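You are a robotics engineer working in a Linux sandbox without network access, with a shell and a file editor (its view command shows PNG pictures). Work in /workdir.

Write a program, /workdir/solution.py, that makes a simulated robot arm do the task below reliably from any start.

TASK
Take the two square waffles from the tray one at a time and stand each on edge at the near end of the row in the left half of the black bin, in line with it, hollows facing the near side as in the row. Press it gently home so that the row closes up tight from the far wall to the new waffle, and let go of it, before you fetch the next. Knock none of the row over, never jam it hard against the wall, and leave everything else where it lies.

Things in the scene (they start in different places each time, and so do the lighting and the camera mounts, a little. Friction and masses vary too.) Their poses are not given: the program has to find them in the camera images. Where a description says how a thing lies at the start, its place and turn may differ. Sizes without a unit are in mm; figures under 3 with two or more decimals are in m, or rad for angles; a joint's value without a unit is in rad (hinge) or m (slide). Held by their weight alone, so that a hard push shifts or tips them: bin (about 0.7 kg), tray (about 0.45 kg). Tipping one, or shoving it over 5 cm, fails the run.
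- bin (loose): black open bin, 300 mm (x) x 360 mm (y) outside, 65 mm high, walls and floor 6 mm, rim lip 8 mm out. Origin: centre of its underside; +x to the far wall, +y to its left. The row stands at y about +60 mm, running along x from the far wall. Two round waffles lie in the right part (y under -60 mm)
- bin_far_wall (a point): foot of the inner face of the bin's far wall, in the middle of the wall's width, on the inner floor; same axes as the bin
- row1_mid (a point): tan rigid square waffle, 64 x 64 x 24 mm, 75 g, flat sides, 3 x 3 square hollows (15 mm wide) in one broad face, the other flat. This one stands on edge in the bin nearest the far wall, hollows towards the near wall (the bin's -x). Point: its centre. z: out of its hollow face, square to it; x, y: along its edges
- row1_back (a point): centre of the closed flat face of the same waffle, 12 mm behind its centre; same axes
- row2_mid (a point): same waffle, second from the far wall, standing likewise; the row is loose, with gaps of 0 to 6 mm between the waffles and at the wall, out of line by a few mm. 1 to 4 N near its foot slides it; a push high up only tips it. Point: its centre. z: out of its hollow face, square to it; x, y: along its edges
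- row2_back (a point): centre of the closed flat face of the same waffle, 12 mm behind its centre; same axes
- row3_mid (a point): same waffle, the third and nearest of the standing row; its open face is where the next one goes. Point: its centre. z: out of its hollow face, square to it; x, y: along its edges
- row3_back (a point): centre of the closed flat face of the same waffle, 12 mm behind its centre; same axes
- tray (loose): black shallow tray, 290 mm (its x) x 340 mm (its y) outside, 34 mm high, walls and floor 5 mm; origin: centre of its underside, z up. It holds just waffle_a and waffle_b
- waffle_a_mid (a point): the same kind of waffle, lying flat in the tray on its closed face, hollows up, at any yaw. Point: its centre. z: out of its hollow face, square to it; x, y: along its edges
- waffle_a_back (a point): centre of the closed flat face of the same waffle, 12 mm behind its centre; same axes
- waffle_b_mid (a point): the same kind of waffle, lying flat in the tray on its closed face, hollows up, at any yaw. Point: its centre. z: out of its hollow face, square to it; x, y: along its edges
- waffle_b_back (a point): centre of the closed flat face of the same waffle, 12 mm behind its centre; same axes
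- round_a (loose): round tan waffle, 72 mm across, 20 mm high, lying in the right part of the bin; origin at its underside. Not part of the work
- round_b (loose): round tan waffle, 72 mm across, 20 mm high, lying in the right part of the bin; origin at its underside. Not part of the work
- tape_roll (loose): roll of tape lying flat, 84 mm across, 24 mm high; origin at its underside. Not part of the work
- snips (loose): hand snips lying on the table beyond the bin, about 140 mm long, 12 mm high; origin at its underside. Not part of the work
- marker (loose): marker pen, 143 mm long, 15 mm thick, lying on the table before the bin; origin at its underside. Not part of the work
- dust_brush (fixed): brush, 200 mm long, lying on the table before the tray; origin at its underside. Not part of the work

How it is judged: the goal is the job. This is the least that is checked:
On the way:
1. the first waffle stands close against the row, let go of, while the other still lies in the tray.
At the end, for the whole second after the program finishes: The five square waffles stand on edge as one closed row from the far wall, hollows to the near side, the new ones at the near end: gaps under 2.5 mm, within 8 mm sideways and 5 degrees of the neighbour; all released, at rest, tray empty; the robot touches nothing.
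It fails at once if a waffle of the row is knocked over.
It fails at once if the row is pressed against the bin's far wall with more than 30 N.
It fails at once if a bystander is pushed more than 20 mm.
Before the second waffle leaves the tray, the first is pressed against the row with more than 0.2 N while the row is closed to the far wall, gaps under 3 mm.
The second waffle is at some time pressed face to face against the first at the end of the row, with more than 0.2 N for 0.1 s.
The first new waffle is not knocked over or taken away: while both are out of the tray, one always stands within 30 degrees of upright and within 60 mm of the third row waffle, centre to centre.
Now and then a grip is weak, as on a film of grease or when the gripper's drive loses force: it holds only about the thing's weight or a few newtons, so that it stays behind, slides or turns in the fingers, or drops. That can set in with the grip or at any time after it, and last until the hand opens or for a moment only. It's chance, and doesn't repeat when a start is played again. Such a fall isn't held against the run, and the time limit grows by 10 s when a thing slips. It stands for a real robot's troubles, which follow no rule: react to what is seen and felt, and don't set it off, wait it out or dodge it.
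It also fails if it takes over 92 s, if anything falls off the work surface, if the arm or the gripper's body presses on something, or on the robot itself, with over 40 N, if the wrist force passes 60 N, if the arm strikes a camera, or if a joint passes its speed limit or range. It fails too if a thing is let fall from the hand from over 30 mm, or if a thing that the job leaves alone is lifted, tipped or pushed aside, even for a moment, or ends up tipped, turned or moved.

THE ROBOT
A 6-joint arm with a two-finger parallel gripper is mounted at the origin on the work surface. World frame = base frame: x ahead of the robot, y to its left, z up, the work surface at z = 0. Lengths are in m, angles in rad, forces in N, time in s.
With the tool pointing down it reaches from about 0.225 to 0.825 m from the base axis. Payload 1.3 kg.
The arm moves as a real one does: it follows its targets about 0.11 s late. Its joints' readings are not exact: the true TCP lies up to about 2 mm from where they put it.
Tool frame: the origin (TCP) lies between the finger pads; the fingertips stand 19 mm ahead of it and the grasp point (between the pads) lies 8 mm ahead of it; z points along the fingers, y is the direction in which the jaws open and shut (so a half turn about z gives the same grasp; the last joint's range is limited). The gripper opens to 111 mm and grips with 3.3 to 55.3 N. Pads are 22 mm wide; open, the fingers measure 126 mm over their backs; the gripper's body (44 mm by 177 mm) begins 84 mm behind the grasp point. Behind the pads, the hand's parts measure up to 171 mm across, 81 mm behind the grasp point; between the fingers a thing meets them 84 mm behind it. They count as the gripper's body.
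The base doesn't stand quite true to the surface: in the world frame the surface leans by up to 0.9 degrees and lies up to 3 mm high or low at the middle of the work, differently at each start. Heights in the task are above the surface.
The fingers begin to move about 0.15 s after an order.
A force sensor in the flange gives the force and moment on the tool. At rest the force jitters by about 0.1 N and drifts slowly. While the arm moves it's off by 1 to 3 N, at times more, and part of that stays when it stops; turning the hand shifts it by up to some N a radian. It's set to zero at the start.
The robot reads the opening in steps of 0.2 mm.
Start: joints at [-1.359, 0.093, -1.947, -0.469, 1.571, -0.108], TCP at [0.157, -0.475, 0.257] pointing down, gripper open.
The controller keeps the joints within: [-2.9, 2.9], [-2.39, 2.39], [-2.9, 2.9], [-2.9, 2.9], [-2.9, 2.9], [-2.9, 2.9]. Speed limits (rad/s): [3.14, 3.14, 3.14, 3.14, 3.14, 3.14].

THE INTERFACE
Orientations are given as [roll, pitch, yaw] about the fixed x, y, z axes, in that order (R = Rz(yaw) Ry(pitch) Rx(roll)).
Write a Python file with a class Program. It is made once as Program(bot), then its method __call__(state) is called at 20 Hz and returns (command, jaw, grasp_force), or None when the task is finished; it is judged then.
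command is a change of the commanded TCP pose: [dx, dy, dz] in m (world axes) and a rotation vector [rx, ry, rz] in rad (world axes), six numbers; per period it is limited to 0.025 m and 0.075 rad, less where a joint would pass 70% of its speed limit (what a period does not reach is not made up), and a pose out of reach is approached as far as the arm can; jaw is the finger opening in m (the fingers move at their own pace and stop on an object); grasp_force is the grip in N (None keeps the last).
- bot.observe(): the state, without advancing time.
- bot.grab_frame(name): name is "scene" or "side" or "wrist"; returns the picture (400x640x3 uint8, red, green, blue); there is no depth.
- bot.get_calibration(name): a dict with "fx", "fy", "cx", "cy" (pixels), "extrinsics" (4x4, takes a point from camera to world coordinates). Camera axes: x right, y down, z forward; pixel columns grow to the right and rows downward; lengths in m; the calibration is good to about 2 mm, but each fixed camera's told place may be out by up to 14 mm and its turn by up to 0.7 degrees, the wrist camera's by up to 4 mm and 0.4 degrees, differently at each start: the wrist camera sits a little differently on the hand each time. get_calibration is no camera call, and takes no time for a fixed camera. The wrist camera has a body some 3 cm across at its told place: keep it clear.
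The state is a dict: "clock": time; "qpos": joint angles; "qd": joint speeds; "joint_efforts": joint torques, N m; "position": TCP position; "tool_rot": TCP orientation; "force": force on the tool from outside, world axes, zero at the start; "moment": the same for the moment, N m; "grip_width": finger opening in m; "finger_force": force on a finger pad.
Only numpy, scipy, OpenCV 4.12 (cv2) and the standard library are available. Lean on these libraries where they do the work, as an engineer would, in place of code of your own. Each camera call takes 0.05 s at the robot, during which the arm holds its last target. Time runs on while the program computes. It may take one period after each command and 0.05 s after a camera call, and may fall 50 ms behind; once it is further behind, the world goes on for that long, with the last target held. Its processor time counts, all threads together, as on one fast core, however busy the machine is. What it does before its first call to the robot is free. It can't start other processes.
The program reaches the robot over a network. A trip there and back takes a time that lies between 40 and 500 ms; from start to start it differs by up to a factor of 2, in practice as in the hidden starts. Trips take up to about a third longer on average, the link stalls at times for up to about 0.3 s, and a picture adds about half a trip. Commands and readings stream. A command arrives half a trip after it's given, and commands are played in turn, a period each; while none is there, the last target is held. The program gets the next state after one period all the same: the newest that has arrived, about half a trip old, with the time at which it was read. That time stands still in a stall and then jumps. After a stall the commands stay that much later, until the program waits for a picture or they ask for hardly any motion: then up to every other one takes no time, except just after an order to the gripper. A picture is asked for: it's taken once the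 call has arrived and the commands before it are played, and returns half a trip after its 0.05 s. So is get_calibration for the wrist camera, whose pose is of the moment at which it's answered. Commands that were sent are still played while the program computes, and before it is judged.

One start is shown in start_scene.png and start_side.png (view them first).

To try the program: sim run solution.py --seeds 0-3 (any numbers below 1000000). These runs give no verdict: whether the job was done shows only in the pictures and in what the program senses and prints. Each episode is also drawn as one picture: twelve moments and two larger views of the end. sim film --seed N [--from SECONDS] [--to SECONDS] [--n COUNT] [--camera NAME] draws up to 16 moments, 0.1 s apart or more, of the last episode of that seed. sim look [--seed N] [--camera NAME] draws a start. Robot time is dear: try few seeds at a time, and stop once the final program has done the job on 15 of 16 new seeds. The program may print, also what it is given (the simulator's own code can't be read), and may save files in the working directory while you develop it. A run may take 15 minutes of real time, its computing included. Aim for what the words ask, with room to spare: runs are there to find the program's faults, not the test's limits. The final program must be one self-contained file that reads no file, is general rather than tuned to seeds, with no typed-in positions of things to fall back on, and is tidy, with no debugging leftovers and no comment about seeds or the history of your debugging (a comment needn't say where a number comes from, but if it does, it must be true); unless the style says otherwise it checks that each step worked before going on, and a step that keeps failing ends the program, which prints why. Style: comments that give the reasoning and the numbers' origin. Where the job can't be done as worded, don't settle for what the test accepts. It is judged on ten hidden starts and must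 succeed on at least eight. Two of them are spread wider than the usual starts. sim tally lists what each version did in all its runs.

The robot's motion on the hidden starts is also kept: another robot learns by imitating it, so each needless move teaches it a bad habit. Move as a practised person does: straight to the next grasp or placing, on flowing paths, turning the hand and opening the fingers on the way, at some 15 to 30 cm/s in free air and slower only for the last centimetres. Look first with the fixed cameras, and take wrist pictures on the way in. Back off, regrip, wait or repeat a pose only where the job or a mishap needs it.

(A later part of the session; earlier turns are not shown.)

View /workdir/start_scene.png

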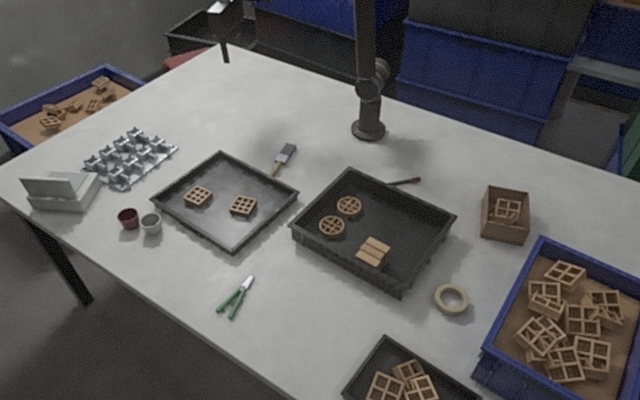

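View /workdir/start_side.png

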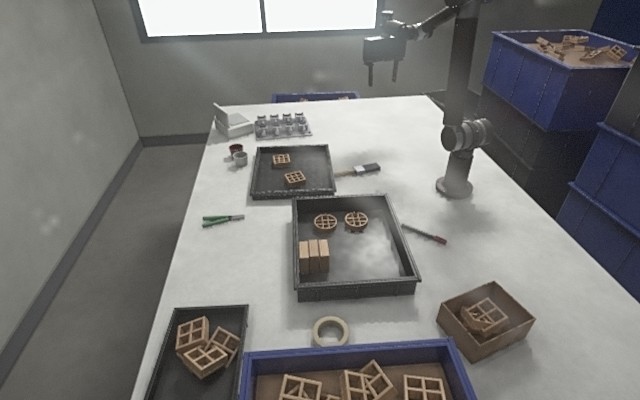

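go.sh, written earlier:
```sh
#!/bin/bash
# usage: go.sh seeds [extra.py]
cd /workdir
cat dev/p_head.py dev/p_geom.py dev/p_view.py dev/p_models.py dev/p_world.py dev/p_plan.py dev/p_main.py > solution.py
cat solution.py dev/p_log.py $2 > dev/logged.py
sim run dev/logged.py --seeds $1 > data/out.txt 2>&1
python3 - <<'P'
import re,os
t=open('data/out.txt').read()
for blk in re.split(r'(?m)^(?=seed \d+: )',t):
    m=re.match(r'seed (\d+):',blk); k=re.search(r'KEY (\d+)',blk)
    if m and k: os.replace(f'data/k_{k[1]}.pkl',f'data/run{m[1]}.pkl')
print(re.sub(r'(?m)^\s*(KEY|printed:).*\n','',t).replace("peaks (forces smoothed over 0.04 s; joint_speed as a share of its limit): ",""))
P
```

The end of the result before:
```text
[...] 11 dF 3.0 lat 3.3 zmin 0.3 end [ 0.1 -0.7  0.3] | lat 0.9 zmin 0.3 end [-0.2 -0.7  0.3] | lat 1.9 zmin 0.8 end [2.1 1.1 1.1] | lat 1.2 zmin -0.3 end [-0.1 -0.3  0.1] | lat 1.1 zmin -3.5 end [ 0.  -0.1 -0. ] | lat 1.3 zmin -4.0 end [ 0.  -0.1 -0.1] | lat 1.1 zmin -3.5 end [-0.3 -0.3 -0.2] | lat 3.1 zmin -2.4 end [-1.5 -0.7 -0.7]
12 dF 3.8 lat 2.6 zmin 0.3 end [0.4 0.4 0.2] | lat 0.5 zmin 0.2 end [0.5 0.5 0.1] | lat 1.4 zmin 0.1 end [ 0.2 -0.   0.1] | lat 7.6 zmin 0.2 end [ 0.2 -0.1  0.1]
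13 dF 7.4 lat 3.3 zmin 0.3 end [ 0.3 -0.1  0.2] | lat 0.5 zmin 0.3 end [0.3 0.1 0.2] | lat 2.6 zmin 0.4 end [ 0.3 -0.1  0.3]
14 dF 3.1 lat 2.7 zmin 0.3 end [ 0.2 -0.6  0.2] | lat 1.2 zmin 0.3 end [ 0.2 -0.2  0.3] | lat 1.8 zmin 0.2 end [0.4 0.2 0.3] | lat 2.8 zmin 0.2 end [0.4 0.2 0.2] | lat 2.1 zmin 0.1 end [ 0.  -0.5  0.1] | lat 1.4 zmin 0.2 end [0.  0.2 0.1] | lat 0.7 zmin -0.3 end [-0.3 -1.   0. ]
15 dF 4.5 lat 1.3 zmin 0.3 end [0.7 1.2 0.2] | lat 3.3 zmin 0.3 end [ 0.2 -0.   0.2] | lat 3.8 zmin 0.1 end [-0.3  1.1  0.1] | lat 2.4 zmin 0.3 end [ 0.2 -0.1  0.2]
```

```bash
cd /workdir && wc -l dev/p_*.py && cat dev/go.sh && cat dev/p_head.py dev/p_geom.py dev/p_view.py
```

```bash
cd /workdir && cat dev/p_models.py dev/p_world.py
```

```bash
cd /workdir && cat dev/p_plan.py
```

```bash
cd /workdir && cat dev/p_main.py; cat dev/p_log.py dev/inj_drop.py
```

```text
  118 dev/p_geom.py
    7 dev/p_head.py
   42 dev/p_log.py
  348 dev/p_main.py
  246 dev/p_models.py
  243 dev/p_plan.py
  134 dev/p_view.py
  244 dev/p_world.py
 1382 total
#!/bin/bash
# usage: go.sh seeds [extra.py]
cd /workdir
cat dev/p_head.py dev/p_geom.py dev/p_view.py dev/p_models.py dev/p_world.py dev/p_plan.py dev/p_main.py > solution.py
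cat solution.py dev/p_log.py $2 > dev/logged.py
sim run dev/logged.py --seeds $1 > data/out.txt 2>&1
python3 - <<'P'
import re,os
t=open('data/out.txt').read()
for blk in re.split(r'(?m)^(?=seed \d+: )',t):
    m=re.match(r'seed (\d+):',blk); k=re.search(r'KEY (\d+)',blk)
    if m and k: os.replace(f'data/k_{k[1]}.pkl',f'data/run{m[1]}.pkl')
print(re.sub(r'(?m)^\s*(KEY|printed:).*\n','',t).replace("peaks (forces smoothed over 0.04 s; joint_speed as a share of its limit): ",""))
P
"""Stands two square waffles from a tray on edge at the end of a row in a bin, and presses them home.

The fixed camera gives a rough plan; wrist pictures on the way in give the exact poses. Each waffle is
gripped across its sides with the hand leaning about 45 degrees, so that one grasp serves for lying and
for standing. A waffle that slips is looked for and taken again from however it has come to lie.
"""

import itertools
from contextlib import contextmanager

import cv2
import numpy as np
from scipy.interpolate import BSpline
from scipy.optimize import least_squares
from scipy.spatial.transform import Rotation, Slerp

cv2.setNumThreads(1)  # processor time of all threads counts, so extra threads only add overhead

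MM = 0.001
DEG = np.pi / 180
PERIOD = 0.05
UP = np.array([0.0, 0.0, 1.0])

# ---- Sizes from the task description (half extents where named so) ----
HALF = np.array([32, 32, 12]) * MM          # waffle; its z points out of the hollows
THICK = 2 * HALF[2]
BIN_HALF, BIN_HIGH, BIN_WALL, BIN_LIP = np.array([150, 180]) * MM, 65 * MM, 6 * MM, 8 * MM
TRAY_HALF, TRAY_HIGH, TRAY_WALL = np.array([145, 170]) * MM, 34 * MM, 5 * MM
TRAY_LIP = 6 * MM                           # not in the description; measured in pictures
FAR_WALL = BIN_HALF[0] - BIN_WALL           # inner face of the far wall, in the bin's frame
ROW_Y, ROW_GAP = 60 * MM, 3 * MM            # where in the bin to look for the row; mean gap
ROUND_RADIUS, ROUND_HIGH = 36 * MM, 20 * MM
TIP, PAD_HALF, FINGER = 19 * MM, 11 * MM, 7.5 * MM   # fingertip reach, half pad width, thickness
BODY_Z, BODY_HALF = -73 * MM, np.array([22, 88.5]) * MM
Q_START = np.array([-1.359, 0.093, -1.947, -0.469, 1.571, -0.108])
Q_LIMIT = np.array([2.9, 2.39, 2.9, 2.9, 2.9, 2.9])

# A waffle standing in the row, in the bin's frame: x up, y to the left, hollows to the near side.
STANDING = np.array([[0.0, 0, -1], [0, 1, 0], [1, 0, 0]])

# ---- Arm geometry, fitted to logged joint angles and TCP poses ----
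SHOULDER_Z, SIDE_OFFSET, FLANGE = 0.20605, 0.0537, 0.20485
LINKS = np.array([0.41059, 0.33732, 0.15819])
TOOL_AXES = np.array([[0.0, -1, 0], [0, 0, -1], [1, 0, 0]])


# ======================================================================================
# Geometry and kinematics. Poses are 4x4 matrices; most functions take stacks of them.
# ======================================================================================

def turn(axis, angle):
    """Rotation matrices about x (0), y (1) or z (2)."""
    angle = np.asarray(angle, float)
    i, j = (axis + 1) % 3, (axis + 2) % 3
    R = np.zeros(angle.shape + (3, 3))
    R[..., axis, axis] = 1
    R[..., i, i] = R[..., j, j] = np.cos(angle)
    R[..., j, i] = np.sin(angle)
    R[..., i, j] = -R[..., j, i]
    return R


def pose(p=(0, 0, 0), R=np.eye(3)):
    p = np.asarray(p, float)
    T = np.zeros(np.broadcast_shapes(p.shape[:-1], R.shape[:-2]) + (4, 4))
    T[..., :3, :3], T[..., :3, 3], T[..., 3, 3] = R, p, 1
    return T


def inv(T):
    return np.linalg.inv(T)


def apply(T, points):
    return points @ np.swapaxes(T[..., :3, :3], -1, -2) + T[..., None, :3, 3]


def shifted(T, offset):
    T = T.copy()
    T[..., :3, 3] += offset
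    return T


def nudged(T, x):
    """T moved by x[:3] and turned about its own origin by the rotation vector x[3:]."""
    return pose(T[:3, 3] + x[:3], cv2.Rodrigues(np.array(x[3:6], float))[0] @ T[:3, :3])


def corners(half):
    return np.array(list(itertools.product((-1, 1), repeat=3))) * half


def tool_pose(state):
    return pose(state["position"], Rotation.from_euler("xyz", state["tool_rot"]).as_matrix())


def link_ends(q):
    """Elbow, first and second wrist joint (joints 2 to 4 are parallel), shape (..., 3, 3)."""
    pitch = np.cumsum(q[..., 1:4] * [1, -1, 1], axis=-1)
    flat = np.stack([np.cumsum(LINKS * np.sin(pitch), -1), np.full_like(pitch, SIDE_OFFSET),
                     SHOULDER_Z + np.cumsum(LINKS * np.cos(pitch), -1)], -1)
    return flat @ np.swapaxes(turn(2, q[..., 0]), -1, -2)


def forward(q):
    R = (turn(2, q[..., 0]) @ turn(1, q[..., 1] - q[..., 2] + q[..., 3]) @ turn(2, q[..., 4])
         @ turn(1, -q[..., 5]) @ TOOL_AXES)
    return pose(link_ends(q)[..., 2, :] + FLANGE * R[..., 2], R)


def inverse(T):
    """Joint angles on the branch the arm starts in (elbow up); NaN where out of reach."""
    w = T[..., :3, 3] - FLANGE * T[..., :3, 2]
    with np.errstate(invalid="ignore"):
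        r = np.sqrt(w[..., 0] ** 2 + w[..., 1] ** 2 - SIDE_OFFSET ** 2)
        q1 = np.arctan2(w[..., 1], w[..., 0]) - np.arctan2(SIDE_OFFSET, r)
        M = turn(2, -q1) @ T[..., :3, :3] @ TOOL_AXES.T
        pitch = np.pi / 2 + np.arctan2(M[..., 0, 1], M[..., 2, 1])
        x = r - LINKS[2] * np.sin(pitch)
        z = w[..., 2] - SHOULDER_Z - LINKS[2] * np.cos(pitch)
        a, b = LINKS[:2]
        bend = np.arccos((x * x + z * z - a * a - b * b) / (2 * a * b))
        q2 = np.arctan2(x, z) - np.arctan2(b * np.sin(bend), a + b * np.cos(bend))
        return np.stack([q1, q2, -bend, pitch - q2 - bend, np.arccos(M[..., 1, 1]),
                         np.arctan2(-M[..., 1, 2], M[..., 1, 0])], -1)


# ======================================================================================
# Pictures, and fitting 3D edges to them
# ======================================================================================

class View:
    """A picture with its camera. Waffles show in red minus blue, which is nearly blind to the
    glare and shadows on the black bin and tray; those two show in brightness."""

    def __init__(self, image, calibration, camera):
        self.f = np.array([calibration["fx"], calibration["fy"]])
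        self.c = np.array([calibration["cx"], calibration["cy"]])
        self.place(camera)
        rgb = cv2.GaussianBlur(image.astype(np.float32), (0, 0), 0.7)
        red, green, blue = cv2.split(rgb)
        self.grey = cv2.cvtColor(rgb, cv2.COLOR_RGB2GRAY)
        # Table, bin and tray are grey and fill most of every picture: they give the light's colour.
        r, g, b = (channel[::8, ::8] + 1 for channel in (red, green, blue))
        neutral = (g > 40) & (np.abs(r - b) < 0.15 * g)
        if neutral.any():
            red, blue = red * np.median((g / r)[neutral]), blue * np.median((g / b)[neutral])
        self.chroma = red - blue
        # Tan has its green about midway between red and blue, unlike the red finger pads.
        self.tan = (self.chroma > 7 + 0.10 * red) & (green - blue > 0.25 * self.chroma)
        self.hidden = np.zeros(self.grey.shape, np.uint8)   # pixels the hand covers

    def place(self, camera):
        self.camera, self.to_camera, self.eye = camera, inv(camera), camera[:3, 3]

    def project(self, points):
        p = points @ self.to_camera[:3, :3].T + self.to_camera[:3, 3]
        return p[..., :2] / np.maximum(p[..., 2:], 0.01) * self.f + self.c

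    def at_height(self, pixel, z):
        ray = self.camera[:3, :3] @ np.append((pixel - self.c) / self.f, 1)
        return self.eye + ray * (z - self.eye[2]) / ray[2]

    def outline(self, points):
        return cv2.convexHull(self.project(points).astype(np.float32))[:, 0]

    def paint(self, mask, points, value=1):
        hull = np.clip(self.outline(points), -5000, 5000)
        cv2.fillConvexPoly(mask, np.round(hull * 8).astype(np.int32), value, shift=3)
        return mask

    def sees(self, pixels):
        return sample(1 - self.hidden, pixels, cv2.INTER_NEAREST) > 0


def sample(image, pixels, method=cv2.INTER_LINEAR):
    """Image values at an array of (column, row) positions; 0 outside the picture."""
    flat = pixels.reshape(len(pixels), -1, 2).astype(np.float32)
    return cv2.remap(image, flat, None, method).reshape(pixels.shape[:-1])


def blocked(eye, points, T, half):
    """Whether the box (T, half) lies on the line of sight to each point (slab test)."""
    local = apply(inv(T), np.vstack([eye, points]))
    step = local[1:] - local[0] + 1e-12
    a, b = (-half - local[0]) / step, (half - local[0]) / step
    enter, leave = np.minimum(a, b).max(1), np.maximum(a, b).min(1)
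    return (enter < leave) & (enter < 1) & (leave > 0)


def along(a, b, count, margin=0.08):
    """Points spread over the line a-b, short of its ends (corners blur), and its direction."""
    a, b = np.array(a, float), np.array(b, float)
    t = np.linspace(margin, 1 - margin, count)[:, None]
    return a + t * (b - a), np.tile((b - a) / np.linalg.norm(b - a), (count, 1))


def edge_normals(view, points, tangents, inside):
    """Pixels of edge points, and unit normals there that point away from the 3D point inside."""
    uv = view.project(points)
    n = (view.project(points + MM * tangents) - uv)[:, ::-1] * [1, -1]
    n /= np.linalg.norm(n, axis=1, keepdims=True) + 1e-9
    return uv, n * np.where(np.sum(n * (uv - view.project(inside)), 1) < 0, -1, 1)[:, None]


def find_steps(view, image, uv, n, reach, sign, least):
    """Searches along each normal for the steepest rise (sign +1), fall (-1) or either (0) of the
    image. Returns the pixels found and which of them are steeper than `least` per pixel."""
    s = np.arange(-reach - 1, reach + 1.1, 0.5)
    line = uv[:, None] + s[:, None] * n[:, None]
    side = 1.2 * n[:, None, ::-1] * [1, -1]   # three parallel lines average the noise down
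    profile = sum(sample(image, line + k * side) for k in (-1, 0, 1)) / 3
    slope = profile[:, 2:] - profile[:, :-2]
    slope = np.abs(slope) if sign == 0 else sign * slope
    slope = slope * sample(1 - view.hidden, line[:, 1:-1], cv2.INTER_NEAREST)
    k = 1 + np.argmax(slope[:, 1:-1] * (1 - 0.3 * np.abs(s[2:-2]) / reach), 1)
    before, peak, after = (slope[np.arange(len(k)), k + d] for d in (-1, 0, 1))
    offset = s[k + 1] + 0.25 * np.clip((after - before) / (2 * peak - before - after + 1e-6), -2, 2)
    found = uv + offset[:, None] * n
    good = (peak > least) & (np.abs(offset) < reach) & view.sees(found + 2 * n) & view.sees(found - 2 * n)
    return found, good


def fit_edges(poses_of, sigma, match, reaches):
    """Adjusts the parameters x (prior 0 +- sigma) of poses_of(x) until the model's edges lie on
    the pictures' edges, with ever shorter search lines. match(poses, reach) yields batches
    (view, body, local points, normals, found pixels, good). Returns the poses and, for each body,
    the share of its sought edge points that ended within a pixel of a real edge."""
    sigma = np.asarray(sigma, float)
    x = np.zeros(len(sigma))
    for reach in reaches:
        batches = list(match(poses_of(x * sigma), reach))
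        used = [(v, b, p[g], n[g], uv[g]) for v, b, p, n, uv, g in batches if g.any()]

        def misses(x):
            T = poses_of(x * sigma)
            return [np.sum((v.project(apply(T[b], p)) - uv) * n, 1) for v, b, p, n, uv in used]

        # Within one search the misses are linear in x to well under a pixel.
        start = np.concatenate(misses(x) + [[]])
        slopes = np.column_stack([np.concatenate(misses(x + 0.01 * e) + [[]]) - start for e in np.eye(len(x))]) / 0.01
        scale, count = max(0.5, reach / 4), len(start)

        def loss(z):
            """Cauchy on the edges only: wrong edges lose their pull, the prior keeps its own."""
            rho = np.stack([z, np.ones_like(z), np.zeros_like(z)])
            rho[0, :count], rho[1, :count] = np.log1p(z[:count]), 1 / (1 + z[:count])
            return rho

        A = np.vstack([slopes / scale, np.eye(len(x))])
        b = np.append(start / scale, x)
        x = x + least_squares(lambda d: A @ d + b, np.zeros(len(x)), lambda d: A.copy(), loss=loss, max_nfev=8).x
    T = poses_of(x * sigma)
    hits, sought = np.zeros(len(T)), np.zeros(len(T))
    for batch in batches:
        sought[batch[1]] += len(batch[2])
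    for batch, miss in zip(used, misses(x)):
        hits[batch[1]] += np.sum(np.abs(miss) < 1)
    return T, hits / np.maximum(sought, 8)
```

```text


# ======================================================================================
# Finding the things
# ======================================================================================

BEVEL = 0.8 * MM   # the waffles' edges are slightly rounded
BLEED = 0.3        # pixels by which their colour shows beyond their outline
HOLLOW_PITCH = 19.6 * MM   # three 15 mm hollows between four equal ribs


def calibrate_wrist(view, told, width):
    """The wrist camera's true pose on the hand. The told one is off by more than the fingertips
    clear the tray floor, so the dark outline of the open hand against the table corrects it.
    The outline (mm, tool frame) was measured in wrist pictures after a multi-view calibration."""
    lines = [((22, -30, -85.25), (22, 30, -85.25), (0, 0, -100), 16)]      # edge of the body
    for s in (-1, 1):
        y = width / 2 / MM
        core = (0, s * (y + 4.5), 0)
        lines += [((-8, s * (y + 0.7), 18.5), (6, s * (y + 0.7), 18.5), core, 8),       # pad's tip
                  ((-10.6, s * (y + 0.5), -26), (-10.6, s * (y + 0.5), 14), core, 12),  # pad's side
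                  ((11, s * (y + 6.2), 12), (11, s * (y + 9.55), -50), core, 14),       # finger's back
                  ((11, s * (y + 3.7), 16.6), (11, s * (y + 5.3), 16.6), core, 3)]      # finger's tip
    points, tangents = (np.concatenate(part) for part in
                        zip(*(along(a, b, count, 0) for a, b, _, count in lines)))
    points = points * MM
    inside = np.concatenate([[core] * count for _, _, core, count in lines]) * MM
    view.place(told)

    def match(T, reach):
        uv, n = edge_normals(view, apply(T[0], points), tangents, apply(T[0], inside))
        yield (view, 0, points, n, *find_steps(view, view.grey, uv, n, reach, 1, 8))

    T, quality = fit_edges(lambda x: (told @ inv(nudged(told, x)))[None],
                           [3 * MM] * 3 + [0.25 * DEG] * 3, match, (24, 12, 5, 3))
    return inv(T[0]) @ told if quality[0] > 0.6 else told


def hide_hand(view, tool, width):
    """Marks the pixels that the fingers, their carriages and the gripper's body cover."""
    parts = [[(x, y, z) for x in (-23, 23) for y in (-90, 90) for z in (-84, -100)]]
    for s in (-1, 1):
        y = width / 2 / MM
        parts.append([(x, s * (y + dy), z) for x in (-11, 11)
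                      for dy, z in ((0, 19), (7, 19), (0, -76), (12, -76))])
        parts.append([(x, s * (y + dy), z) for x in (-15, 15) for dy in (1, 40) for z in (-66, -85)])
    for part in parts:
        view.paint(view.hidden, apply(tool, np.array(part) * MM))


def waffle_edges(view, T, body, reach, others=(), solids=(), discs=()):
    """Outline of one waffle against a background that isn't tan (its inner edges are less exact,
    as their rounding takes the light). others: poses of other waffles; solids: (pose, half) boxes."""
    eye = apply(inv(T), view.eye[None])[0]
    count = int(np.clip(view.f[0] * HALF[0] / np.linalg.norm(eye) / 3, 4, 14))
    points, tangents = [], []
    for k, (i, j) in enumerate(((1, 2), (2, 0), (0, 1))):
        for si, sj in itertools.product((-1, 1), repeat=2):
            if (si * eye[i] > HALF[i]) == (sj * eye[j] > HALF[j]):
                continue   # an outline edge has one face towards the camera and one away
            out, axis = np.zeros(3), np.eye(3)[k]
            out[[i, j]] = si, sj
            middle, normal = out * (HALF - BEVEL), np.zeros(3)
            normal[[i, j]] = middle[j] - eye[j], eye[i] - middle[i]
            middle = middle + BEVEL * np.sign(normal @ out) * normal / np.linalg.norm(normal)
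            p, t = along(middle - axis * HALF, middle + axis * HALF,
                         count if k < 2 else max(2, count // 2), 0.08 if k < 2 else 0.2)
            points.append(p)
            tangents.append(t)
    points = np.concatenate(points)
    world = apply(T, points)
    uv, n = edge_normals(view, world, np.concatenate(tangents) @ T[:3, :3].T, T[:3, 3])
    seen = view.sees(uv + 2 * n) & view.sees(uv - 2 * n)
    beyond = apply(view.camera, 2 * np.column_stack([(uv + 3 * n - view.c) / view.f, np.ones(len(uv))]))
    for other in others:
        seen &= ~blocked(view.eye, world, other, HALF - BEVEL) & ~blocked(view.eye, beyond, other, HALF)
    for disc in discs:
        seen &= sample(view.paint(np.zeros_like(view.hidden), disc), uv + 3 * n, cv2.INTER_NEAREST) == 0
    for solid in solids:
        seen &= ~blocked(view.eye, world, *solid)
    if seen.any():
        found, good = find_steps(view, view.chroma, uv[seen], n[seen], reach, -1, 2.5)
        yield view, body, points[seen], n[seen], found - BLEED * n[seen], good


def rim_edges(view, T, body, reach, half, high, lip, waffles=()):
    """Outline of a black container against the table: the lip of the sides that face away from
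    the camera, the foot of those that face it."""
    eye = apply(inv(T), view.eye[None])[0]
    points, tangents = [], []
    for k, s in itertools.product((0, 1), (-1, 1)):
        foot = (s * eye[k] - half[k]) * high > 2 * lip * eye[2]
        a = np.append(half, 0) if foot else np.append(half + lip, high)
        a[k] *= s
        b = a.copy()
        b[1 - k] *= -1
        if foot or s * eye[k] < half[k]:
            p, t = along(a, b, 24, 0.05)
            points.append(p)
            tangents.append(t)
    points = np.concatenate(points)
    uv, n = edge_normals(view, apply(T, points), np.concatenate(tangents) @ T[:3, :3].T,
                         T[:3, 3] + UP * high / 2)
    seen = view.sees(uv + 3 * n) & view.sees(uv - 3 * n)
    for waffle in waffles:
        seen &= ~blocked(view.eye, apply(T, points), waffle, HALF + 3 * MM)
    if seen.any():
        yield (view, body, points[seen], n[seen],
               *find_steps(view, view.grey, uv[seen], n[seen], reach, 1, 8))


BIN = (BIN_HALF, BIN_HIGH - 1.8 * MM, BIN_LIP)   # against closed rows, the lip's edge measures this much lower
TRAY = (TRAY_HALF, TRAY_HIGH, TRAY_LIP)


def flat_move(T, x):
    """T moved by x = (dx, dy, dz, dyaw)."""
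    return nudged(T, [x[0], x[1], x[2], 0, 0, x[3]])


def fit_container(view, T, shape, shift, yaw, reaches):
    fitted, quality = fit_edges(lambda x: flat_move(T, x)[None], [shift, shift, MM / 10, yaw],
                                lambda P, reach: rim_edges(view, P[0], 0, reach, *shape), reaches)
    return fitted[0], quality[0]


def find_containers(view):
    """Bin and tray in a fixed camera's picture, as rectangles of dark-to-light steps. The picture is
    laid onto level planes: a side that faces the camera shows its foot, the others their rim.
    The row (tan at 70 mm, in its place) tells the bin from the tray, and waffles inside the tray
    tell that from other dark things."""
    cell, size = 8 * MM, 190
    middle = np.array([0.5, 0, 0])   # the map spans the half of the arm's reach that lies ahead
    axis = (np.arange(size) - size / 2) * cell
    grid = np.stack([*np.meshgrid(axis, axis), np.zeros((size, size))], -1)
    shade = np.log(cv2.GaussianBlur(view.grey, (0, 0), 1.2) + 20)
    planes = [sample(image, view.project(grid + middle + z * UP)) for image, z in
              ((shade, 0), (shade, BIN_HIGH), (shade, TRAY_HIGH), (view.tan.astype(np.float32), 70 * MM),
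               (view.tan.astype(np.float32), 20 * MM))]

    def mean(image, half):
        return cv2.blur(image, tuple(int(v) for v in 2 * np.round(np.array(half) / cell) + 1))

    def at(image, offset):
        return np.roll(image, -np.round(np.array(offset[::-1]) / cell).astype(int), (0, 1))

    def side_steps(plane):
        return [mean(np.clip(cv2.Sobel(plane, -1, 1 - k, k, scale=0.25), -0.4, 0.4), np.roll([0, 0.13], k))
                for k in (0, 1)]

    def rectangle(eye, foot, rim, half, lip):
        return sum(s * np.where(s * eye[..., k] > half[k] + 0.15, at(foot[k], np.eye(2)[k] * s * half),
                                at(rim[k], np.eye(2)[k] * s * (half + lip)))
                   for k in (0, 1) for s in (-1, 1))

    bins, trays = [], []
    for yaw in np.arange(-45, 45, 3) * DEG:
        M = cv2.getRotationMatrix2D((size / 2, size / 2), yaw / DEG, 1)
        *shades, tall, low = (cv2.warpAffine(plane, M, (size, size)) for plane in planes)
        foot, bin_rim, tray_rim = map(side_steps, shades)
        centres = (grid.reshape(-1, 3) @ turn(2, yaw).T + middle).reshape(grid.shape)
        eye = (view.eye - middle) @ turn(2, yaw) - grid
        in_reach = centres[..., 0] ** 2 + centres[..., 1] ** 2 < 0.8 ** 2
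        row = at(mean(tall, [0.035, 0.035]), [FAR_WALL - 1.5 * (THICK + ROW_GAP), ROW_Y])
        bins.append(((rectangle(eye, foot, bin_rim, BIN_HALF, BIN_LIP) + np.minimum(row, 0.6)) * in_reach, centres, yaw))
        filled = np.minimum(4 * mean(low, [0.13, 0.13]), 0.4)
        for half, extra in ((TRAY_HALF, 0), (TRAY_HALF[::-1], np.pi / 2)):
            trays.append(((rectangle(eye, foot, tray_rim, half, TRAY_LIP) + filled) * in_reach, centres, yaw + extra))

    def best(options, shape):
        score, centres, yaw = max(options, key=lambda option: option[0].max())
        T = pose(centres.reshape(-1, 3)[score.argmax()], turn(2, yaw))
        return fit_container(view, T, shape, 0.02, 4 * DEG, (6, 3, 2))

    bin_ = best(bins, BIN)
    apart = BIN_HALF[0] + TRAY_HALF[0]
    tray = best([(score * (np.sum((centres - bin_[0][:3, 3]) ** 2, -1) > apart ** 2), centres, yaw)
                 for score, centres, yaw in trays], TRAY)
    return bin_, tray


def best_cover(view, evidence, shapes, centre, radius):
    """Slides the silhouette of each shape (points about its centre) over an evidence image (positive
    where it should lie) within `radius` of `centre`. Returns (score, shape index, pixel) sorted best
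    first; the score is the evidence covered, in units of a waffle's broad face."""
    per_metre = view.f[0] / apply(view.to_camera, centre[None])[0, 2]
    scale = 500 / per_metre   # 2 mm a cell is fine enough to start the edge fit
    middle = view.project(centre)
    hulls = [(view.outline(centre + shape) - middle) * scale for shape in shapes]
    pad = int(max(np.abs(hull).max() for hull in hulls)) + 2
    span = pad + int(radius * per_metre * scale)
    M = np.column_stack([np.eye(2) * scale, span - middle * scale])
    patch = cv2.warpAffine(evidence, M, (2 * span + 1, 2 * span + 1))
    results = []
    for index, hull in enumerate(hulls):
        stamp = np.zeros((2 * pad + 1, 2 * pad + 1), np.float32)
        cv2.fillConvexPoly(stamp, np.round((hull + pad) * 8).astype(np.int32), 1, shift=3)
        _, score, _, at = cv2.minMaxLoc(cv2.matchTemplate(patch, stamp, cv2.TM_CCORR))
        results.append((score / (2 * HALF[0] * per_metre * scale) ** 2, index,
                        middle + (np.array(at) + pad - span) / scale))
    return sorted(results, key=lambda result: -result[0])


def tan_evidence(view, explained=()):
    """+1 on tan pixels, -1 on others; 0 under the hand and on the silhouettes of known things."""
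    # Colour bleeds past an outline; a third of the nearby peak still keeps the shaded faces in.
    share = view.chroma / np.maximum(cv2.dilate(view.chroma, np.ones((7, 7))), 1)
    evidence = np.where(view.tan, np.clip(5 * (share - 0.35), -1, 1), -1).astype(np.float32)
    evidence[view.hidden > 0] = 0
    for points in explained:
        view.paint(evidence, points, 0)
    return evidence


def grid_contrast(view, T):
    """How strongly the +z face of each pose in T shows the 3 x 3 hollows: the Fourier amplitude of the
    brightness at their pitch along both edges, relative to the mean brightness."""
    t = (np.arange(24) - 11.5) * HOLLOW_PITCH / 8
    face = np.stack([*np.meshgrid(t, t), np.full((24, 24), HALF[2])], -1).reshape(-1, 3)
    pixels = view.project(apply(T, face))
    seen = view.sees(pixels) + 1e-9
    grey = sample(view.grey, pixels)
    level = np.sum(grey * seen, 1, keepdims=True) / seen.sum(1, keepdims=True)
    waves = np.exp(2j * np.pi * face[:, :2] / HOLLOW_PITCH)
    return np.abs((grey / (level + 1) - 1) * seen @ waves).sum(1) / seen.sum(1)


def find_flat_waffle(view, evidence, centre, radius):
    """Rough pose of a waffle lying hollows up at the height of `centre`, or None. The silhouette
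    gives its place; the hollows give its turn, even where it is only some 25 pixels wide."""
    yaws = np.arange(0, 90, 10) * DEG
    score, index, pixel = best_cover(view, evidence, corners(HALF) @ turn(2, -yaws), centre, radius)[0]
    T = pose(view.at_height(pixel, centre[2]), turn(2, yaws[index] + np.arange(-16, 17, 2) * DEG))
    return T[np.argmax(grid_contrast(view, T))] if score > 0.2 else None


DISC = np.array([(ROUND_RADIUS * np.cos(a), ROUND_RADIUS * np.sin(a), z)
                 for a in np.arange(0, 360, 22.5) * DEG for z in (-ROUND_HIGH / 2, ROUND_HIGH / 2)])


def only_inside(view, evidence, T, low, high):
    """The evidence within the silhouette of the box low..high in the frame T, and -1 elsewhere."""
    box = apply(T, np.array(list(itertools.product(*zip(low, high)))))
    return np.where(view.paint(np.zeros_like(view.hidden), box), evidence, -1).astype(np.float32)


class Failure(Exception):
    """The job cannot go on; the message says why."""


def walls(T, half, high, wall, lip):
    """Floor and walls of a container as (pose, half) boxes, the walls as thick as wall plus lip."""
    boxes = [(T @ pose(UP * wall / 2), np.append(half, wall / 2))]
    for k, s in itertools.product((0, 1), (-1, 1)):
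        centre, size = UP * high / 2, np.append(half + lip, high / 2)
        centre[k], size[k] = s * (half[k] + (lip - wall) / 2), (lip + wall) / 2
        boxes.append((T @ pose(centre), size))
    return boxes


class World:
    """What is known of the things. Row and round waffles are kept in the bin's frame."""

    def __init__(self, view):
        """The first look, with a fixed camera: good to some 25 mm, as its told pose is no better."""
        (self.bin, bin_quality), (self.tray, tray_quality) = find_containers(view)
        if min(bin_quality, tray_quality) < 0.15:
            raise Failure("cannot make out the bin and the tray")
        evidence = tan_evidence(view)
        in_tray = only_inside(view, evidence, self.tray, [*-TRAY_HALF, TRAY_WALL], [*TRAY_HALF, TRAY_HIGH])
        self.loose = []
        for _ in range(2):
            T = find_flat_waffle(view, in_tray, self.tray[:3, 3] + UP * (TRAY_WALL + HALF[2]), 0.19)
            if T is None:
                raise Failure("cannot find two waffles in the tray")
            self.loose.append(T)
            view.paint(in_tray, apply(T, corners(HALF)), -1)
        in_right = only_inside(view, evidence, self.bin, [*-BIN_HALF, BIN_WALL],
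                               [BIN_HALF[0], -0.03, BIN_WALL + ROUND_HIGH])
        centre = (self.bin @ [0, -BIN_HALF[1] / 2, BIN_WALL + ROUND_HIGH / 2, 1])[:3]
        self.rounds = []
        for _ in range(2):
            p = view.at_height(best_cover(view, in_right, [DISC], centre, 0.16)[0][2], centre[2])
            self.rounds.append(inv(self.bin) @ pose(p))
            view.paint(in_right, p + DISC, -1)
        self.row = [pose([FAR_WALL - (k + 1) * (THICK + ROW_GAP) + HALF[2], ROW_Y, BIN_WALL + HALF[0]], STANDING)
                    for k in range(3)]
        self.bin_measured = self.tray_measured = False

    def row_poses(self):
        return [self.bin @ T for T in self.row]

    @contextmanager
    def including(self, waffle):
        """Counts the waffle being worked on as an obstacle too."""
        self.loose.append(waffle)
        try:
            yield
        finally:
            self.loose.pop()

    def containers(self):
        return (walls(self.bin, BIN_HALF, BIN_HIGH, BIN_WALL, BIN_LIP)
                + walls(self.tray, TRAY_HALF, TRAY_HIGH, TRAY_WALL, TRAY_LIP))

    def solids(self, row=True):
        """Everything the hand must keep clear of, as (pose, half) boxes."""
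        table = pose(UP * (min(self.bin[2, 3], self.tray[2, 3]) - 0.1)), np.array([2, 2, 0.1])
        disc = np.array([ROUND_RADIUS * 0.95, ROUND_RADIUS * 0.95, ROUND_HIGH / 2])
        return ([table] + self.containers() + [(T, HALF) for T in self.row_poses() * row + self.loose]
                + [(self.bin @ T, disc) for T in self.rounds])

    def silhouettes(self):
        """Point sets whose hulls cover the tan things that are accounted for."""
        return ([apply(T, corners(HALF + 2 * MM)) for T in self.row_poses() + self.loose]
                + [apply(self.bin @ T, DISC * 1.08) for T in self.rounds])

    def floor_under(self, p):
        for T, half, wall in ((self.bin, BIN_HALF, BIN_WALL), (self.tray, TRAY_HALF, TRAY_WALL)):
            if np.all(np.abs(apply(inv(T), p[None])[0, :2]) < half):
                return T[2, 3] + wall
        return (self.bin[2, 3] + self.tray[2, 3]) / 2

    def slot(self, gap=0.0):
        """Pose of the next waffle: square to the bin, in line with the row, `gap` before its end."""
        x = FAR_WALL - (len(self.row) + 0.5) * THICK - self.slack() - gap
        y = 0.7 * self.row[-1][1, 3] + 0.3 * np.mean([T[1, 3] for T in self.row])
        return self.bin @ pose([x, y, BIN_WALL + HALF[0]], STANDING)

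    def slack(self):
        """Sum of the gaps between the far wall and the row's end."""
        return max(0.0, FAR_WALL - (self.row[-1][0, 3] - HALF[2]) - len(self.row) * THICK)

    def measure_in_tray(self, view, guess):
        """Exact pose of a flat waffle from a wrist picture, or None. The first time, its offset from
        the guess shows the fixed camera's error, which all the other things share."""
        radius = 0.02 if self.tray_measured else 0.04
        rough = find_flat_waffle(view, tan_evidence(view), guess[:3, 3], radius)
        if rough is None:
            return None
        T, quality = fit_loose(self, [view], rough, [0.01, 0.01, 3 * MM, 0.1 * DEG, 0.1 * DEG, 0.2], (8, 4, 3))
        if quality < 0.6:
            return None
        if not self.tray_measured:
            error = T[:3, 3] - guess[:3, 3]
            self.tray, self.bin = shifted(self.tray, error), shifted(self.bin, error)
            self.loose = [shifted(other, error) for other in self.loose]
            self.tray_measured = True
        # Of the square's four equal turns, keep the one nearest the guess.
        options = T @ pose(R=turn(2, np.arange(4) * np.pi / 2))
        return options[np.argmax(options[:, :3, 0] @ guess[:3, 0])]

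    def refresh(self, view):
        """Corrects the containers and the round waffles from a wrist picture, for working close to them."""
        for name, shape in (("tray", TRAY),) + (() if self.bin_measured else (("bin", BIN),)):
            T, quality = fit_container(view, getattr(self, name), shape, 8 * MM, 1 * DEG, (24, 10, 4, 3))
            if quality > 0.4:
                setattr(self, name, T)
        evidence = tan_evidence(view)
        for k, T in enumerate(self.rounds):
            centre = (self.bin @ T)[:3, 3]
            if view.sees(view.project(centre + DISC)).mean() > 0.9:
                pixel = best_cover(view, evidence, [DISC], centre, 0.015)[0][2]
                self.rounds[k] = inv(self.bin) @ pose(view.at_height(pixel, centre[2]))

    def measure_row(self, view, held=()):
        """Updates the bin and the row from a wrist picture. Returns whether the fit can be trusted."""
        saved = self.bin, self.row
        if not self.bin_measured:
            block = np.concatenate([apply(T, corners(HALF)) for T in self.row_poses()])
            centre = block.mean(0)
            evidence = tan_evidence(view, [apply(T, corners(HALF)) for T in held])
            pixel = best_cover(view, evidence, [block - centre], centre, 0.04)[0][2]
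            self.bin = shifted(self.bin, view.at_height(pixel, centre[2]) - centre)
        count = len(self.row)
        level = pose(self.bin[:3, 3], turn(2, np.arctan2(self.bin[1, 0], self.bin[0, 0])))

        def poses_of(x):
            bin_ = nudged(level, x)
            gaps, sideways, yaws = x[6:].reshape(3, count)
            moves = np.column_stack([-np.cumsum(gaps), sideways, np.zeros(count)])
            row = pose(np.array(self.row)[:, :3, 3] + moves, turn(2, yaws) @ STANDING)
            return np.concatenate([bin_ @ row, bin_[None]])

        def match(P, reach):
            for k in range(count):
                yield from waffle_edges(view, P[k], k, reach, [*P[:k], *P[k + 1:count], *held])
            yield from rim_edges(view, P[count], count, reach, *BIN, [*P[:count], *held])

        sigma = np.append([8 * MM, 8 * MM, 4 * MM, 0.25 * DEG, 0.25 * DEG, 1.5 * DEG], np.repeat([2 * MM, 4 * MM, 2 * DEG], count))
        P, quality = fit_edges(poses_of, sigma, match, (14, 7, 3, 3))
        if quality[count] < 0.3 or quality[count - 1] < 0.5:
            self.bin, self.row = saved
            return False
        self.bin, self.row, self.bin_measured = P[count], list(inv(P[count]) @ P[:count]), True
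        return True


def measure_held(view, tool, expected, others):
    """Pose of the waffle between the fingers, or None. The pads leave it three ways to move: along the
    tool's x and z, and about its y. A wider search follows if it isn't where it was gripped."""
    def fit(start, reaches):
        local = inv(tool) @ start
        sigma = [6 * MM, MM, 6 * MM, 0.4 * DEG, 6 * DEG, 0.4 * DEG]
        (T,), (quality,) = fit_edges(lambda x: (tool @ nudged(local, x))[None], sigma,
                                     lambda P, reach: waffle_edges(view, P[0], 0, reach, others), reaches)
        return quality, T

    quality, T = fit(expected, (8, 4, 3))
    if quality < 0.8:
        centre = expected[:3, 3]
        turns = Rotation.from_rotvec(np.arange(-80, 90, 8)[:, None] * DEG * tool[:3, 1]).as_matrix() @ expected[:3, :3]
        evidence = tan_evidence(view, [apply(other, corners(HALF)) for other in others])
        depth = apply(view.to_camera, centre[None])[0, 2]
        for _, index, pixel in best_cover(view, evidence, corners(HALF) @ np.swapaxes(turns, 1, 2), centre, 0.04)[:5]:
            p = apply(view.camera, depth * np.append((pixel - view.c) / view.f, 1)[None])[0]
            p -= tool[:3, 1] * ((p - tool[:3, 3]) @ tool[:3, 1])
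            quality, T = max((quality, T), fit(pose(p, turns[index]), (14, 8, 4, 3)), key=lambda result: result[0])
    return T if quality > 0.6 else None


def fit_loose(world, views, start, sigma, reaches):
    """Edge fit of a waffle among the other things. Returns its pose and the fit's quality."""
    others, solids = world.row_poses() + world.loose, world.containers()
    solids = solids[1:5] + solids[6:]
    discs = [apply(world.bin @ T, DISC) for T in world.rounds]

    def match(P, reach):
        for view in views:
            yield from waffle_edges(view, P[0], 0, reach, others, solids, discs)

    (T,), (quality,) = fit_edges(lambda x: nudged(start, x)[None], sigma, match, reaches)
    return T, quality


def confirm(world, view, expected):
    """Exact pose of a waffle that should be resting level, about as `expected`; None if it isn't."""
    T, quality = fit_loose(world, [view], expected, [6 * MM, 6 * MM, 2 * MM, 0.3 * DEG, 0.3 * DEG, 5 * DEG], (16, 8, 4, 3))
    return T if quality > 0.8 and abs(T[2, 3] - expected[2, 3]) < 6 * MM else None


# Every way a waffle can lie, to some 20 degrees: tipped about one edge, perhaps spun in its own plane.
LIES = np.array([turn(2, yaw * DEG) @ turn(1, tip * DEG) @ turn(2, spin * DEG)
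                 for tip, yaws, spins in ((0, range(0, 90, 15), [0]), (90, range(0, 180, 15), [0]),
                                          (20, range(0, 360, 30), [0, 30, 60]), (42, range(0, 360, 30), [0, 30, 60]),
                                          (65, range(0, 360, 30), [0, 30, 60]), (90, range(0, 180, 30), [30, 60]))
                 for yaw in yaws for spin in spins])


def find_fallen(world, views, near, radius):
    """Pose of a waffle lying anyhow within `radius` of `near`, or None. The last view proposes poses
    from the tan that nothing else explains; all the views refine and judge them."""
    view = views[-1]
    evidences = [tan_evidence(v, world.silhouettes()) for v in views]
    centre = np.append(near[:2], world.floor_under(near) + 0.02)
    shapes = corners(HALF) @ np.swapaxes(LIES, 1, 2)
    score, _, pixel = best_cover(view, evidences[-1], shapes[:18:3], centre, radius)[0]
    if score < 0.25:
        return None
    centre = view.at_height(pixel, centre[2])
    # It rests on the floor, or on a round waffle or a rim, which makes it look larger.
    heights = world.floor_under(centre) + np.abs(LIES[:, 2]) @ HALF
    heights, lies = np.append(heights, heights[:54] + ROUND_HIGH), np.concatenate([LIES, LIES[:54]])
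    shapes = [corners(HALF) @ R.T + view.at_height(pixel, z) - centre for R, z in zip(lies, heights)]

    def fit(start, sigma, reaches):
        T, quality = fit_loose(world, views, start, sigma, reaches)
        cover = np.mean([np.sum(e[v.paint(np.zeros_like(v.hidden), apply(T, corners(HALF))) > 0])
                         / max(1, np.sum(np.maximum(e, 0)[v.paint(np.zeros_like(v.hidden), T[:3, 3] + DISC * [1.5, 1.5, 4]) > 0]))
                         for v, e in zip(views, evidences)])
        return quality + cover, T

    starts = [pose(view.at_height(at, heights[k]), lies[k])
              for _, k, at in best_cover(view, evidences[-1], shapes, centre, 0.02)[:8]]
    score, T = max((fit(start, [0.01] * 3 + [0.3] * 3, (12, 6, 3)) for start in starts), key=lambda result: result[0])
    # Nearly level means level, if that fits as well: it is the surer measure.
    axis = np.argmax(np.abs(T[2, :3]))
    level = Rotation.align_vectors([UP], [T[:3, axis] * np.sign(T[2, axis])])[0]
    if level.magnitude() < 12 * DEG:
        level_score, level_T = fit(pose(T[:3, 3], level.as_matrix() @ T[:3, :3]), [0.01] * 3 + [0.005, 0.005, 0.2], (6, 3))
        if level_score > score - 0.1:
            score, T = level_score, level_T
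    if score < 1.1:
        return None
    # The silhouette doesn't tell front from back: the broad face that shows best is plain or hollow.
    facing = [T[:3, 2] @ (v.eye - T[:3, 3]) / np.linalg.norm(v.eye - T[:3, 3]) for v in views]
    best = int(np.argmax(np.abs(facing)))
    flip = pose(R=turn(0, np.pi))
    shown = T if facing[best] > 0 else T @ flip
    return shown if grid_contrast(views[best], shown[None])[0] > 0.035 else shown @ flip
```

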